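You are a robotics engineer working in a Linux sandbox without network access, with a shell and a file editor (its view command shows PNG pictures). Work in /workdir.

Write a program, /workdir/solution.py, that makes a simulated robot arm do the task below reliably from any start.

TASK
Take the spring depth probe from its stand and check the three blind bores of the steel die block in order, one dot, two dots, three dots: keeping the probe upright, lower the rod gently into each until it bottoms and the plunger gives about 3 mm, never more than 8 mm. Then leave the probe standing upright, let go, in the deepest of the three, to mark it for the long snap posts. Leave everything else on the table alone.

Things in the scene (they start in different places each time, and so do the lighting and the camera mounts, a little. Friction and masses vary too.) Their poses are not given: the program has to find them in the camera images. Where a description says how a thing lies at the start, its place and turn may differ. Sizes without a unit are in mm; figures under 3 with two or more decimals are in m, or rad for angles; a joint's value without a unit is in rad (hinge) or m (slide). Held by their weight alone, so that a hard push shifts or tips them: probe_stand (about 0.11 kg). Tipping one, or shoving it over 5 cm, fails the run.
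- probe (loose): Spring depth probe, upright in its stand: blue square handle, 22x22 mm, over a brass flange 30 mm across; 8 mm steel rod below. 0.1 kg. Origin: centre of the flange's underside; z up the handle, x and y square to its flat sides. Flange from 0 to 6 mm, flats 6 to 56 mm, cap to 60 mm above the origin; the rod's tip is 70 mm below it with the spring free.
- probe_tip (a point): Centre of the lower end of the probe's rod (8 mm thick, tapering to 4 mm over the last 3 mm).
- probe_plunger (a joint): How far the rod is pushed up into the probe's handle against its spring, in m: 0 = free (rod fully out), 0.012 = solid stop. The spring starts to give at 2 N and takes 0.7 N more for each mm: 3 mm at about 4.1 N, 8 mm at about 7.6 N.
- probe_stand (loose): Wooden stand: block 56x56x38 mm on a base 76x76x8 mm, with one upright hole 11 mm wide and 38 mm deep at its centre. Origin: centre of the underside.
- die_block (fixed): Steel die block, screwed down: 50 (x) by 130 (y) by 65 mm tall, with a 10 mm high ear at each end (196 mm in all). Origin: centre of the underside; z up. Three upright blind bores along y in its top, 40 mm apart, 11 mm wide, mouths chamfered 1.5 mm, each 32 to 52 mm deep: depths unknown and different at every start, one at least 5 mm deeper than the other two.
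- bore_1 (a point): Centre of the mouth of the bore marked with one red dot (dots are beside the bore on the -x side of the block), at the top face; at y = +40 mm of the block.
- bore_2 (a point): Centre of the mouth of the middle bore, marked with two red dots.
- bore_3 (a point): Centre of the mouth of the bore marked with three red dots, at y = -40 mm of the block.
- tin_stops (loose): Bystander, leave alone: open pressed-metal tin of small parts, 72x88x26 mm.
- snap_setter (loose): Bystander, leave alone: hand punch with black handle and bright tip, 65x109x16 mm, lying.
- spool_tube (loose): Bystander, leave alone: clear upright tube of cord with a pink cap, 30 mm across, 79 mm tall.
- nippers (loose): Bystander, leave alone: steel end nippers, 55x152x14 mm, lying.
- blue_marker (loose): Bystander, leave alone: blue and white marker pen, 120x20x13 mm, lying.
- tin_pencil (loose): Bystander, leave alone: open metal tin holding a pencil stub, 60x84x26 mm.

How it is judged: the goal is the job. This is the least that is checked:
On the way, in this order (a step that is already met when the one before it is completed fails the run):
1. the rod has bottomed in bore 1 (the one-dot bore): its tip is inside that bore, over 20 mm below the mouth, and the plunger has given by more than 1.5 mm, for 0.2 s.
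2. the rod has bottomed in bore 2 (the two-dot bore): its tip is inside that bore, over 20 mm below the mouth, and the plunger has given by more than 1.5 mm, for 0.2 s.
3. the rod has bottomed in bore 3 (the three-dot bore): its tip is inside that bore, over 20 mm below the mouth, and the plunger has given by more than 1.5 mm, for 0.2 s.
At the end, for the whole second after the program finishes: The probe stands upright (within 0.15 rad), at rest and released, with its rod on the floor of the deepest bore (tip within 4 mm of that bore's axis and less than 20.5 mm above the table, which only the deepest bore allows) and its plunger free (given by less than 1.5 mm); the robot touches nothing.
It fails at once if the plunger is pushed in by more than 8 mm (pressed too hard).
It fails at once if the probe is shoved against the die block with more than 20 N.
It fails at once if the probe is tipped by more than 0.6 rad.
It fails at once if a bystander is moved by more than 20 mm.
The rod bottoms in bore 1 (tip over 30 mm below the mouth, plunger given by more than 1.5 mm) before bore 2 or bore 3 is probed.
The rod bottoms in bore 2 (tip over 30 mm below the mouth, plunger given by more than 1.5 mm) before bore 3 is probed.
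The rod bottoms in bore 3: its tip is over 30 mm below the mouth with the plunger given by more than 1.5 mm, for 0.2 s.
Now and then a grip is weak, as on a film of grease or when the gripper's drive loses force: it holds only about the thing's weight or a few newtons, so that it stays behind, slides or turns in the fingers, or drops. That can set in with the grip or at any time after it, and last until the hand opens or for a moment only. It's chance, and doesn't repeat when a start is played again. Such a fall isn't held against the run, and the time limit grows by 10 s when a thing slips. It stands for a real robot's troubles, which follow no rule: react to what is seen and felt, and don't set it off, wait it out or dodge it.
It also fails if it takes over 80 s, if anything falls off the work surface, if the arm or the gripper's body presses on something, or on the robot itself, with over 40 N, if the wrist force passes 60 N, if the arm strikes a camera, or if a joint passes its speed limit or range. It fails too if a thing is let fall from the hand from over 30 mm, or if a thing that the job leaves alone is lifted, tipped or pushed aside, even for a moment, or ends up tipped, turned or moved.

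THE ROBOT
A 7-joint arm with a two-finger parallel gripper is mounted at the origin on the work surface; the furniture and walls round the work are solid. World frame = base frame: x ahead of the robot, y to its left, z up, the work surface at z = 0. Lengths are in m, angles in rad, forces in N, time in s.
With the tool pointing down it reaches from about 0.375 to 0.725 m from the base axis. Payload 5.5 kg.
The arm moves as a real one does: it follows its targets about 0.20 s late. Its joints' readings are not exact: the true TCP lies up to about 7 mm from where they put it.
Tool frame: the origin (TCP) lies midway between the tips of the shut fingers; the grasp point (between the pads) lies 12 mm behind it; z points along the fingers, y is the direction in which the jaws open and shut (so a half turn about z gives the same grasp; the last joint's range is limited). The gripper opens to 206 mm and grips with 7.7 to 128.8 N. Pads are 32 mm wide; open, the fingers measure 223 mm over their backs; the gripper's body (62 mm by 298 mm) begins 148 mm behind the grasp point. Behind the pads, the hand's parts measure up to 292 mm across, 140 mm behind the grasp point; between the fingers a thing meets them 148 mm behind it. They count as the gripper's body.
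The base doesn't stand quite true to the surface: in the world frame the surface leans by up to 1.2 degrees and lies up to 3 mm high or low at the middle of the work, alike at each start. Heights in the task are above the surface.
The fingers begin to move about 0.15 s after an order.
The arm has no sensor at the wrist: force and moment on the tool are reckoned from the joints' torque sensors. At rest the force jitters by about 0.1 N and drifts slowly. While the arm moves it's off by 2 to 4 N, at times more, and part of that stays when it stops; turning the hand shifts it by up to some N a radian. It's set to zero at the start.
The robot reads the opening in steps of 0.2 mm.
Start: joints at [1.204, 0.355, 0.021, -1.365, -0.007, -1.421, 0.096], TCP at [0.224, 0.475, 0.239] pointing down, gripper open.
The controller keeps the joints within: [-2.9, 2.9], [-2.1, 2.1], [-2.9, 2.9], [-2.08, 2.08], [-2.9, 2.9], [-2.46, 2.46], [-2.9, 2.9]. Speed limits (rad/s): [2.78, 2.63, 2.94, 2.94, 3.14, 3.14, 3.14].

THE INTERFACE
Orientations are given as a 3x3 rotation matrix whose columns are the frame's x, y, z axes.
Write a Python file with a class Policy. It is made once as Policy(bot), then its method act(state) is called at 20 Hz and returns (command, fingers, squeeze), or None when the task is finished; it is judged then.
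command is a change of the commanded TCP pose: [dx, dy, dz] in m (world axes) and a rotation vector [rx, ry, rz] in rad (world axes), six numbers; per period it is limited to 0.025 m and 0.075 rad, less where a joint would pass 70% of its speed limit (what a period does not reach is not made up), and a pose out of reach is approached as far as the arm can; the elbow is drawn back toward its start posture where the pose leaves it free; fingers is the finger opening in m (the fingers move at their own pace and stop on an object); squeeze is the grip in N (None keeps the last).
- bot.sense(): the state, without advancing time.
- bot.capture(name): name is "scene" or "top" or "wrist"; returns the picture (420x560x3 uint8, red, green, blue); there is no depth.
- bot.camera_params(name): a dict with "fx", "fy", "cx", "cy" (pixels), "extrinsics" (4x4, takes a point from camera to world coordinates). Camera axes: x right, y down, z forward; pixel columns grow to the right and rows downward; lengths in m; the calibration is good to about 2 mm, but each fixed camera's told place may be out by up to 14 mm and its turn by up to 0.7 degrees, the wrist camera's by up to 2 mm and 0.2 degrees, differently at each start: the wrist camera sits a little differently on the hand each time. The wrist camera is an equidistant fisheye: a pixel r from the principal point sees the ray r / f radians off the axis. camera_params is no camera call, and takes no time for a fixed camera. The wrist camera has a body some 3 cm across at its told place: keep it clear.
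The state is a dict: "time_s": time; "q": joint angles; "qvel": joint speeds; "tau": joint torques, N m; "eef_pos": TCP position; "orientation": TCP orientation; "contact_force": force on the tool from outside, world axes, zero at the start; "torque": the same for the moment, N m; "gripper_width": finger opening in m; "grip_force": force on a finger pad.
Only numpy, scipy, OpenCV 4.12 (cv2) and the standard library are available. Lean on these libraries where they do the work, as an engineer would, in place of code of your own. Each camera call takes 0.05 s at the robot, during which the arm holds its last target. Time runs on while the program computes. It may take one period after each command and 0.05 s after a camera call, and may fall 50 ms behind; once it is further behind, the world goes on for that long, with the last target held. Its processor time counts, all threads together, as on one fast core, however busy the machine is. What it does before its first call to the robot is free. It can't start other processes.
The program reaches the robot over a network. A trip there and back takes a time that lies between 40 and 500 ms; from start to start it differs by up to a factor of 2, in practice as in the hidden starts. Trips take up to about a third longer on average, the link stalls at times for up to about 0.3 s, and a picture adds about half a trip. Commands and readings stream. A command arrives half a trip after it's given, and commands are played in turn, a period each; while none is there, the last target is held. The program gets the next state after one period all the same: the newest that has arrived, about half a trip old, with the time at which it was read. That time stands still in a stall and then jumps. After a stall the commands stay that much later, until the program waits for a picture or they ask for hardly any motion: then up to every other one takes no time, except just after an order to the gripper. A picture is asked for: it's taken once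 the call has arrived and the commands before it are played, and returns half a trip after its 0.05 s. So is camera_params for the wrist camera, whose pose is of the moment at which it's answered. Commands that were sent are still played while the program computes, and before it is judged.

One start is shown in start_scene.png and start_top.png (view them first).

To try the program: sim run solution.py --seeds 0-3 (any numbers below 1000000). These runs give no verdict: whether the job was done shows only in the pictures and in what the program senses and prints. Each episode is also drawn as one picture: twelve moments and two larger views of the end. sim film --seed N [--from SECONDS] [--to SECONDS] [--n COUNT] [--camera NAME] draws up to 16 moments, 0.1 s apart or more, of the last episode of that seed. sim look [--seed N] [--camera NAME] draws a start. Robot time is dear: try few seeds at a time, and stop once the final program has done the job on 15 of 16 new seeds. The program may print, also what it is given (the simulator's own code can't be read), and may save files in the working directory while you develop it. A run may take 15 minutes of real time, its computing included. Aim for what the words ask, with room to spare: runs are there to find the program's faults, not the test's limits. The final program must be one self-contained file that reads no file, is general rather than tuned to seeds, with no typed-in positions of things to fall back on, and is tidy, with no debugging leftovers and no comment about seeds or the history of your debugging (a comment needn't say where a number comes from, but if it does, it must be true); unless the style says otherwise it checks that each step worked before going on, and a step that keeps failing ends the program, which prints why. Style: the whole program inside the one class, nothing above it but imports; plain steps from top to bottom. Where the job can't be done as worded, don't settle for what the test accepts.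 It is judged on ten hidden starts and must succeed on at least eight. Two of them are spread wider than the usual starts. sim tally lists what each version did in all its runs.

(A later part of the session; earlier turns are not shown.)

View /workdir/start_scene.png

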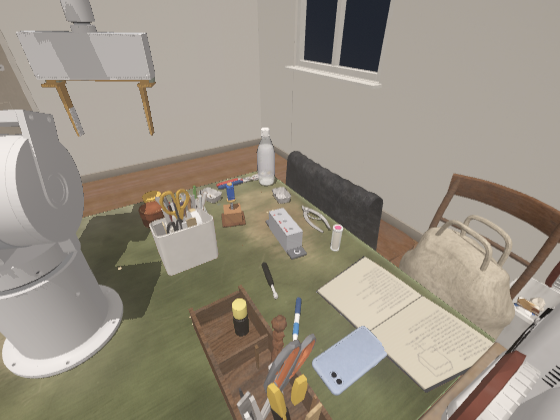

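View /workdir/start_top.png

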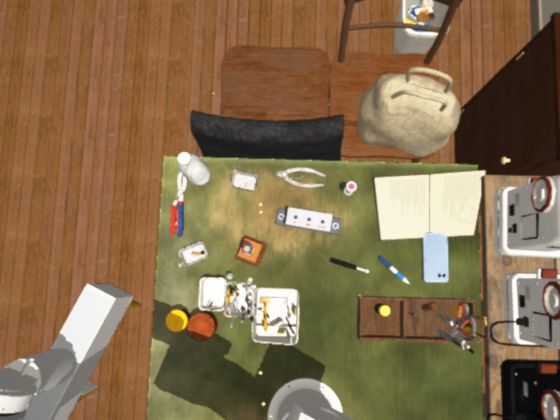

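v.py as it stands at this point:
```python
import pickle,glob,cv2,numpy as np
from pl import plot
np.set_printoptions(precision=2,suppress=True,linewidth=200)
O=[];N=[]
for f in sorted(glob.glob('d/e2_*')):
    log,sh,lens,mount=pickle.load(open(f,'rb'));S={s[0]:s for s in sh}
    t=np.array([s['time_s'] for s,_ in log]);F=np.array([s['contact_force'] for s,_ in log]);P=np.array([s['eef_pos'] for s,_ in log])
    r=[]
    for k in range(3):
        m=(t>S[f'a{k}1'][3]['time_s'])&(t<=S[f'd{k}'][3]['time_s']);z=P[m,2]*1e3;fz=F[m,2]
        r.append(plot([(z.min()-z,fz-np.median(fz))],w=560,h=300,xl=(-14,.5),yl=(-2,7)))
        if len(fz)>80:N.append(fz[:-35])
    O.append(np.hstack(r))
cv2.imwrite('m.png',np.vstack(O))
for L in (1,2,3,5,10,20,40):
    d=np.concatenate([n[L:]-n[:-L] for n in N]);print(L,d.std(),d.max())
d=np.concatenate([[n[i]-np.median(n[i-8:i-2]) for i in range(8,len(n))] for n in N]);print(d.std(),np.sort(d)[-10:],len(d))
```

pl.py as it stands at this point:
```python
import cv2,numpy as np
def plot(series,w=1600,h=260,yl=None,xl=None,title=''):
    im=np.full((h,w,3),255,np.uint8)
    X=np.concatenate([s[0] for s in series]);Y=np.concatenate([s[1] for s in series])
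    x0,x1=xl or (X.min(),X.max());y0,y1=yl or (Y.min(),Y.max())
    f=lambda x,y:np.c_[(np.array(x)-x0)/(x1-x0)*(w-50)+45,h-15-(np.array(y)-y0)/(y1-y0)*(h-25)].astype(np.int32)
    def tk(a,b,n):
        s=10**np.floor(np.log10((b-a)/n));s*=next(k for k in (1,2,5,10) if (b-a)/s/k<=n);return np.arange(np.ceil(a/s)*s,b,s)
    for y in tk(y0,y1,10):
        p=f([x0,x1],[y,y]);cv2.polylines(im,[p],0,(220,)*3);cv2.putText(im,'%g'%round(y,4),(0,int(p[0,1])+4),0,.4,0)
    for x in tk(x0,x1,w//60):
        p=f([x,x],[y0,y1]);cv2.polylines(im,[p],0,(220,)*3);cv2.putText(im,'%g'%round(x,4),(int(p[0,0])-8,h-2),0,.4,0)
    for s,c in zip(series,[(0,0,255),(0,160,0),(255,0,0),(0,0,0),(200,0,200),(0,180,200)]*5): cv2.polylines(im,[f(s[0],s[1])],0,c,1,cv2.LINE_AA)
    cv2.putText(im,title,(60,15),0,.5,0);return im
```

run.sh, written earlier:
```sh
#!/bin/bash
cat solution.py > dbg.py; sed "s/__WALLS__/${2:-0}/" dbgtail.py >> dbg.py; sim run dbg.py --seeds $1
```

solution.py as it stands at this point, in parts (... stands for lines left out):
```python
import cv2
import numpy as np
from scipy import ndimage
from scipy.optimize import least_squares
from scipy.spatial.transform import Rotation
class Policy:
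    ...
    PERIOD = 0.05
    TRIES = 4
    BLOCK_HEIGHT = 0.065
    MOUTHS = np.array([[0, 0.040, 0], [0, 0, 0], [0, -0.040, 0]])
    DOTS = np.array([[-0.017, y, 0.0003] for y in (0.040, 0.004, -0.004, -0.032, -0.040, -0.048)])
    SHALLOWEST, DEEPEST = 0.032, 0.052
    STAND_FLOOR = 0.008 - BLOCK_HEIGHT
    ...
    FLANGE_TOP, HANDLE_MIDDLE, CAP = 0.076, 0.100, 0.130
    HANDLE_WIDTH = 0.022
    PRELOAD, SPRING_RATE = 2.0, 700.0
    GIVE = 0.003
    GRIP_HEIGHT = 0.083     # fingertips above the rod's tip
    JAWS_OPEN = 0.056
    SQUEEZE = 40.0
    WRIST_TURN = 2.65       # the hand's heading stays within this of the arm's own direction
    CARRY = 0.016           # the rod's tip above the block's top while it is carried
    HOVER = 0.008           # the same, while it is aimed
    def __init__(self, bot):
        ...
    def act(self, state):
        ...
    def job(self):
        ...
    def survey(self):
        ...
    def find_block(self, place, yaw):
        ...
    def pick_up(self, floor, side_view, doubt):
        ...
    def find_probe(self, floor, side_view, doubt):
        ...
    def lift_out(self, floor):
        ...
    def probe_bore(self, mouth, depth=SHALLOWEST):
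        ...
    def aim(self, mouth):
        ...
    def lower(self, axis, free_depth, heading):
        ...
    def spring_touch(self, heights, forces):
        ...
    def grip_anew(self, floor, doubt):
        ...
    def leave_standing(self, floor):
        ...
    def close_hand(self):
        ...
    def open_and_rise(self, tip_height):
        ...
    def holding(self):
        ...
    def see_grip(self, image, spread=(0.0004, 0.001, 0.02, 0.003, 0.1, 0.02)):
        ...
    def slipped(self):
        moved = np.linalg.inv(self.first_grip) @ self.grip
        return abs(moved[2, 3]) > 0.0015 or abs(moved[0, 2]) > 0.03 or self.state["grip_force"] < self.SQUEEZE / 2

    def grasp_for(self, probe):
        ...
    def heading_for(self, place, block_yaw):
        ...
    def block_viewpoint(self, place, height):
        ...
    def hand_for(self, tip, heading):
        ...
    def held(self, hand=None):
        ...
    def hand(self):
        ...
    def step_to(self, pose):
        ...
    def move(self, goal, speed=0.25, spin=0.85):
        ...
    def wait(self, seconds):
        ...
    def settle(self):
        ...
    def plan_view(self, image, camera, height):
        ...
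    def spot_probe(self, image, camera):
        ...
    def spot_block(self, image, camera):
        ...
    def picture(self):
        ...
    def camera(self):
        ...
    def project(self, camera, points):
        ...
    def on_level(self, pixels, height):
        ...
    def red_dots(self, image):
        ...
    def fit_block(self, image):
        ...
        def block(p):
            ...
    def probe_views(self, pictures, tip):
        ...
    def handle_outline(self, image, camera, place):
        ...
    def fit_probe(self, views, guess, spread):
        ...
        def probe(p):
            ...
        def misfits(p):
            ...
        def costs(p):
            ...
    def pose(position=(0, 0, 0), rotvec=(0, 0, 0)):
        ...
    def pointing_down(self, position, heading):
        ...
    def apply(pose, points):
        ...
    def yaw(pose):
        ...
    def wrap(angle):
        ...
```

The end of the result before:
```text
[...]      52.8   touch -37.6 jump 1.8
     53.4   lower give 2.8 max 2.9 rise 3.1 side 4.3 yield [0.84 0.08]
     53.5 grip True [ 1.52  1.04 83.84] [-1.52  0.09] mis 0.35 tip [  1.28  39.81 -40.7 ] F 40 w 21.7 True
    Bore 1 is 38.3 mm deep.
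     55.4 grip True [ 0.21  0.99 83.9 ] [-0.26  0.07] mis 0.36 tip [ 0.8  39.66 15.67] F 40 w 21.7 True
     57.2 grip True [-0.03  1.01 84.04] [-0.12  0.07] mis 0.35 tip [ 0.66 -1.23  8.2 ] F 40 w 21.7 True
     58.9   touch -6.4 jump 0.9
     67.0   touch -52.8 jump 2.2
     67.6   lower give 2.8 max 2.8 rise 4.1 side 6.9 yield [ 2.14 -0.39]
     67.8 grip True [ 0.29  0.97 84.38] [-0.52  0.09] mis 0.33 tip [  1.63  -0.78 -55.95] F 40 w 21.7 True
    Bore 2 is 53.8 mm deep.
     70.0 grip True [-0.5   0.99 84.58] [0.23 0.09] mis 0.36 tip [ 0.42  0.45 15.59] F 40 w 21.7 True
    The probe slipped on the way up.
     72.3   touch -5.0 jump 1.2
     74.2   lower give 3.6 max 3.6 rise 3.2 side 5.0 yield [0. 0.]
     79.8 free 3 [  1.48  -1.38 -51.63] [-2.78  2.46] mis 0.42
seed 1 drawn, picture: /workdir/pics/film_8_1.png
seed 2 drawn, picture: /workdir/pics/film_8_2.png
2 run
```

```bash
cd /workdir; cat > v.py <<'E'
import pickle,glob,cv2,numpy as np
np.set_printoptions(precision=2,suppress=True,linewidth=200)
for f in sorted(glob.glob('d/r_*')):
    D=pickle.load(open(f,'rb'));print(f)
    for i,v,g,sp,r in D['fits']:
        if sp[5]==.02:
            o=v[0][1];print('%.1f'%D['shots'][i][1]['time_s'],o[0][[0,8,16,24]],o[1][[0,8,16,24]],'first' if sp[2]<.001 else '')
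E
python3 v.py; sed -i 's/return abs(moved\[2, 3\]) > 0.0015/return abs(moved[2, 3]) > 0.005/' solution.py; ./run.sh 0-2 1
```

```text
d/r_579_273_1054.pk
10.0 [ 286.62  284.88 -250.62 -232.13] [ 281.62  284.88 -254.62 -257.38] first
12.4 [ 286.88  285.38 -251.37 -232.38] [ 282.38  284.12 -255.37 -257.38] 
15.0 [ 286.88  285.12 -251.37 -232.38] [ 282.38  285.12 -255.37 -257.38] 
21.9 [ 286.88  285.12 -251.37 -232.63] [ 282.38  283.62 -255.37 -257.13] 
28.3 [ 286.88  284.38 -250.87 -230.63] [ 282.88  284.38 -255.37 -256.88] first
29.8 [ 286.88  284.88 -250.62 -230.88] [ 282.62  284.88 -255.12 -256.63] 
33.8 [ 286.88  284.88 -250.62 -230.88] [ 282.62  284.62 -254.87 -256.63] 
35.7 [ 286.88  284.88 -250.62 -230.88] [ 282.62  283.38 -255.12 -256.63] 
37.3 [ 286.88  284.88 -250.62 -230.88] [ 282.62  283.38 -255.12 -256.63] 
46.5 [ 286.88  284.88 -250.62 -230.88] [ 282.62  284.88 -255.12 -256.38] 
48.6 [ 286.88  284.62 -250.62 -230.88] [ 282.62  283.38 -255.12 -256.38] 
50.3 [ 286.88  284.62 -250.62 -230.88] [ 282.62  283.38 -255.12 -256.38] 
56.7 [ 286.88  285.12 -250.62 -230.88] [ 282.62  283.12 -254.87 -256.38] 
58.6 [ 286.88  284.88 -250.62 -230.88] [ 282.62  283.38 -255.12 -256.38] 
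60.3 [ 286.88  284.62 -250.62 -230.88] [ 282.62  283.38 -255.12 -256.38] 
67.1 [ 286.88  284.62 -250.62 -230.88] [ 282.62  283.38 -254.87 -256.38] 
seed 0: ran (51.43 s, 0.06 s of it while the program computed)
  peaks (forces smoothed over 0.04 s; joint_speed as a share of its limit): {'wrist_N': 10.16, 'joint_speed': 0.53}
  printed:
      0.6 name 558_230_1092
      5.6 block (array([512.85, -39.52,  58.38]), -23) head 142
      8.9 free 3 [-55.83 270.34 -54.51] [-2.12  5.22] mis 0.58
     10.8 grip True [ 0.42  1.27 83.03] [-0.07  0.22] mis 0.43 tip [-55.9  272.05 -54.72] F 40 w 21.9 False
     13.1 grip True [ 0.63  1.13 83.75] [-0.42  0.32] mis 0.36 tip [-57.03 271.96  15.  ] F 40 w 21.9 False
     15.9 grip True [ 0.47  1.   84.3 ] [-0.39  0.42] mis 0.37 tip [ 0.27 39.74  7.6 ] F 40 w 21.9 True
     23.4   touch -50.4 jump 2.2
     24.1   lower give 2.8 max 2.8 rise 3.2 side 3.6 yield [ 0.77 -0.22]
     36.3 walls -0.028 [ 3.89  2.34  0.4   4.98  1.02  5.5  -0.84  3.05] centre (probe x,y) 1.7468807376553692 0.9331583941057695
     50.1 walls -0.008 [4.2  5.77 0.86 3.79 1.99 5.77 0.92 7.52] centre (probe x,y) 1.669585858042227 0.5311551765595044
    Stopped: walls
seed 1: ran (58.92 s, 0.06 s of it while the program computed)
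  peaks (forces smoothed over 0.04 s; joint_speed as a share of its limit): {'wrist_N': 11.15, 'joint_speed': 0.53}
  printed:
      0.6 name 579_273_1054
      4.7 block (array([605.65,  39.89,  59.52]), 20) head 152
      7.8 free 3 [ 66.   215.34 -54.35] [-3.4   4.42] mis 0.77
      9.9 grip True [-2.61 -0.81 83.02] [ 1.45 -0.04] mis 0.41 tip [ 66.51 212.74 -54.53] F 40 w 21.9 False
     12.4 grip True [-2.58 -0.79 84.38] [ 1.16 -0.06] mis 0.27 tip [ 65.23 213.7   14.39] F 40 w 21.9 False
     14.9 grip True [-2.82 -0.8  84.93] [ 1.17 -0.08] mis 0.36 tip [ 0.36 40.01  7.61] F 40 w 21.9 True
     21.0   touch -43.1 jump 2.2
     21.6   lower give 2.8 max 2.8 rise 3.9 side 7.0 yield [ 0.01 -2.5 ]
     42.0 walls -0.028 [ 1.42  4.45 -0.86  3.12 -0.01  4.89  1.05  4.86] centre (probe x,y) 1.1430284072025754 -0.5277638205592244
     57.5 walls -0.008 [ 5.98  1.15 -0.25  4.67  0.71  4.39  0.09  3.36] centre (probe x,y) 3.11581486446007 0.3091799896978709
    Stopped: walls
seed 2: ran (52.78 s, 0.05 s of it while the program computed)
  peaks (forces smoothed over 0.04 s; joint_speed as a share of its limit): {'wrist_N': 5.92, 'joint_speed': 0.58}
  printed:
      0.6 name 498_207_1056
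      4.4 block (array([494.3 ,  33.37,  57.79]), -19) head 150
      9.1 free 3 [-59.55 169.17 -52.99] [-4.9   2.38] mis 0.88
     11.9 grip True [-0.33  1.38 83.06] [0.78 0.19] mis 0.58 tip [-59.41 171.35 -52.95] F 40 w 21.9 False
     14.2 grip True [-0.98  1.01 84.69] [1.06 0.21] mis 0.45 tip [-59.95 170.66  14.08] F 29 w 21.9 False
     17.3 grip True [-1.34  0.98 85.49] [1.1  0.21] mis 0.43 tip [ 0.08 41.59  7.27] F 29 w 21.9 True
     22.3   touch -34.4 jump 2.5
     22.9   lower give 2.9 max 2.9 rise 3.5 side 1.6 yield [ 0. -0.]
     36.7 walls -0.028 [5.68 1.44 5.39 0.62 2.98 5.49 0.83 7.18] centre (probe x,y) 0.14535788447582698 1.0793443746598628
     51.4 walls -0.008 [ 5.22 -0.84  5.44 -0.53  3.47  5.78  2.85  3.76] centre (probe x,y) -0.11161013594142988 0.312375818662155
    Stopped: walls
seed 0 drawn, picture: /workdir/pics/film_11_0.png
seed 1 drawn, picture: /workdir/pics/film_11_1.png
seed 2 drawn, picture: /workdir/pics/film_11_2.png
3 run
```

```bash
cd /workdir; cat > v.py <<'E'
import pickle,glob,cv2,numpy as np
from pl import plot
np.set_printoptions(precision=2,suppress=True,linewidth=200)
O=[];I=[]
for f in sorted(glob.glob('d/r_*')):
    D=pickle.load(open(f,'rb'));log=D['log'][20:]
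    t=np.array([s['time_s'] for s,_ in log]);R=log[-1][1][:3,:3]*[1,-1,-1]
    F=np.array([s['contact_force'] for s,_ in log])@R;P=np.array([s['eef_pos'] for s,_ in log])@R*1e3;G=np.array([s['grip_force'] for s,_ in log])
    i=np.searchsorted(t,17)
    O.append(plot([(t,F[:,k]-F[i,k]) for k in range(3)]+[(t,G/5)],xl=(8,58),yl=(-9,9),title=f))
    O.append(plot([(t,P[:,k]-P[i,k]) for k in range(2)]+[(t,(P[:,2]-P[i,2])/10)],xl=(8,58),yl=(-7,7)))
    I.append(np.hstack([cv2.resize(s[0][195:295,230:310,::-1],None,fx=2.5,fy=2.5,interpolation=cv2.INTER_CUBIC) for s in D['shots'][-9:]]))
cv2.imwrite('m.png',np.vstack(O));cv2.imwrite('m2.png',np.vstack(I))
E
python3 v.py
```

View /workdir/m.png

View /workdir/m2.png

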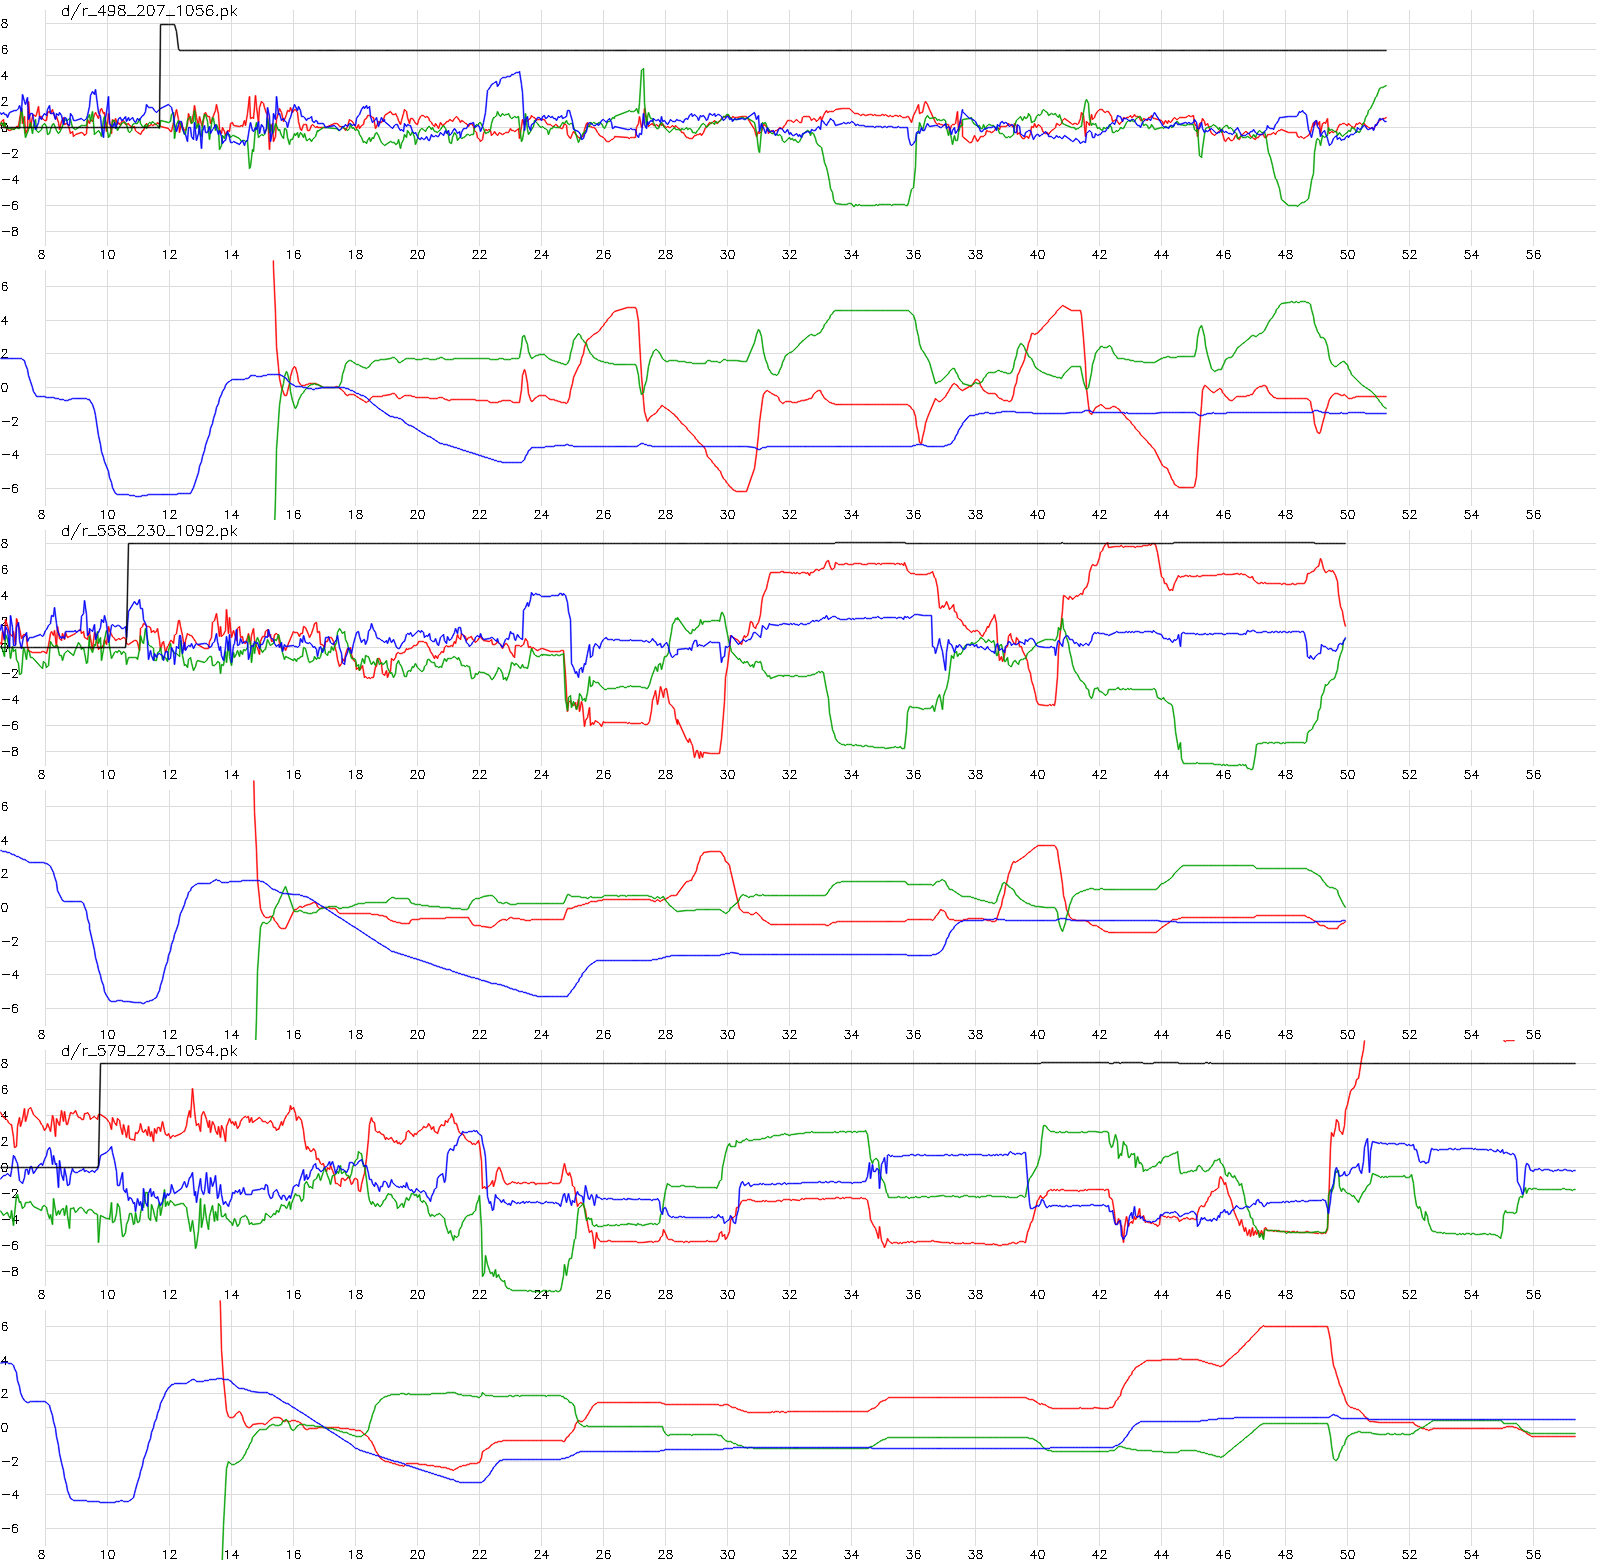

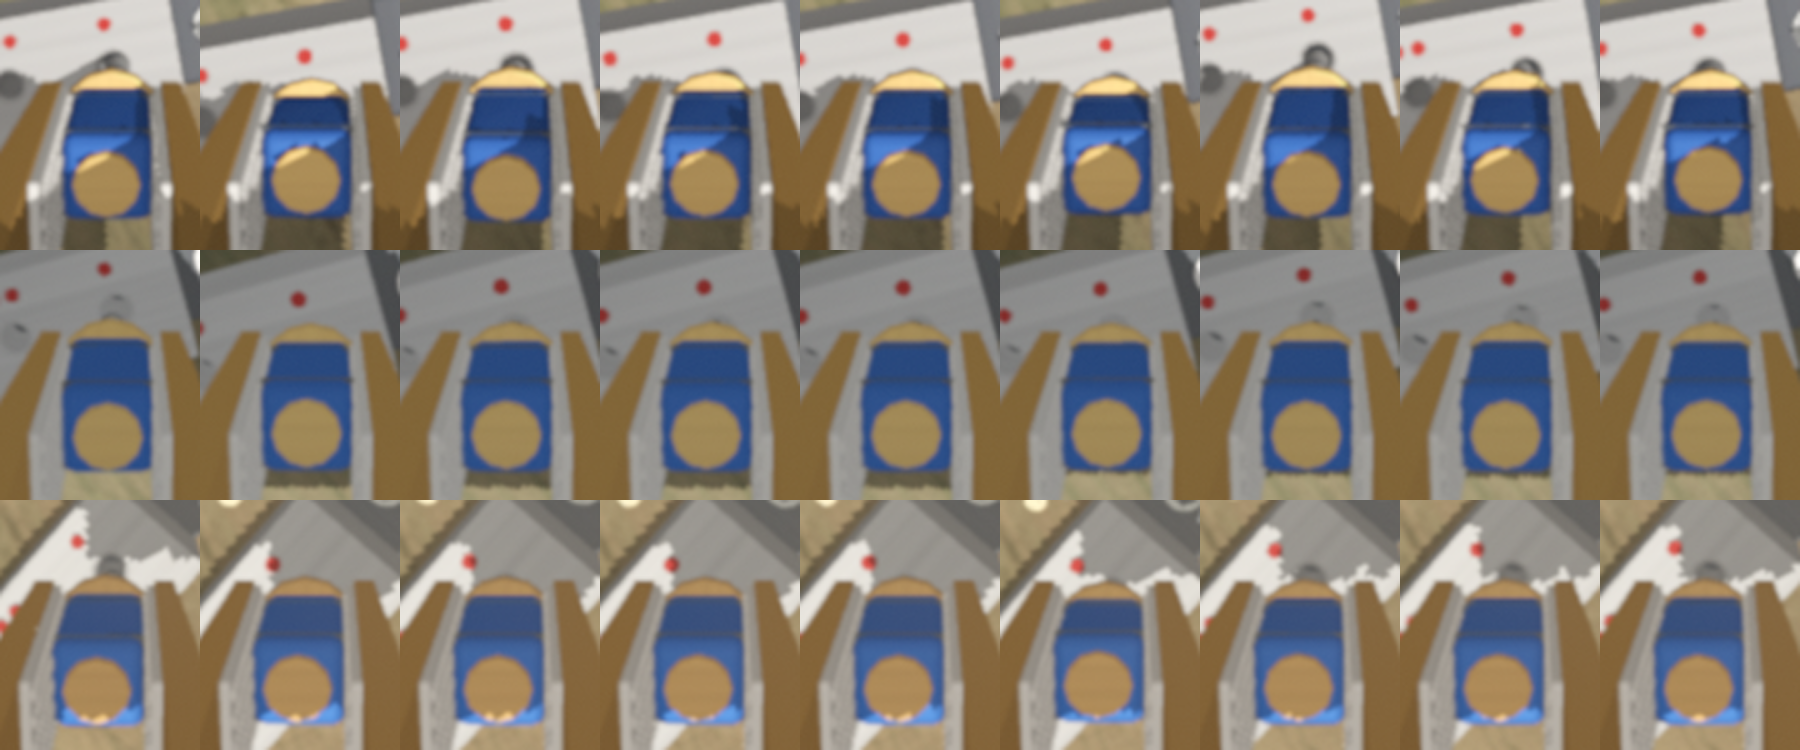

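```bash
cd /workdir; cat > v.py <<'E'
import pickle,glob,cv2,numpy as np
from pl import plot
O=[];I=[]
for f in sorted(glob.glob('d/r_*')):
    D=pickle.load(open(f,'rb'))
    i,v,g,sp,r=[x for x in D['fits'] if x[3][5]==.02][1]
    im=D['shots'][i][0];o=v[0][1];c=int((o[1][0]-o[1][16])/2)
    p=im[210:295,c-3:c+5].mean(1);x=np.arange(210,295)
    O.append(plot([(x,p[:,k]) for k in range(3)]+[([y,y],[0,255]) for y in(-o[0][24],-o[1][24],o[0][8])],h=330,title=f))
    I.append(cv2.resize(im[205:295,240:300,::-1],None,fx=9,fy=9,interpolation=cv2.INTER_NEAREST))
cv2.imwrite('m.png',np.vstack(O+[np.hstack(I)[:,:1600]]))
E
python3 v.py
```

View /workdir/m.png

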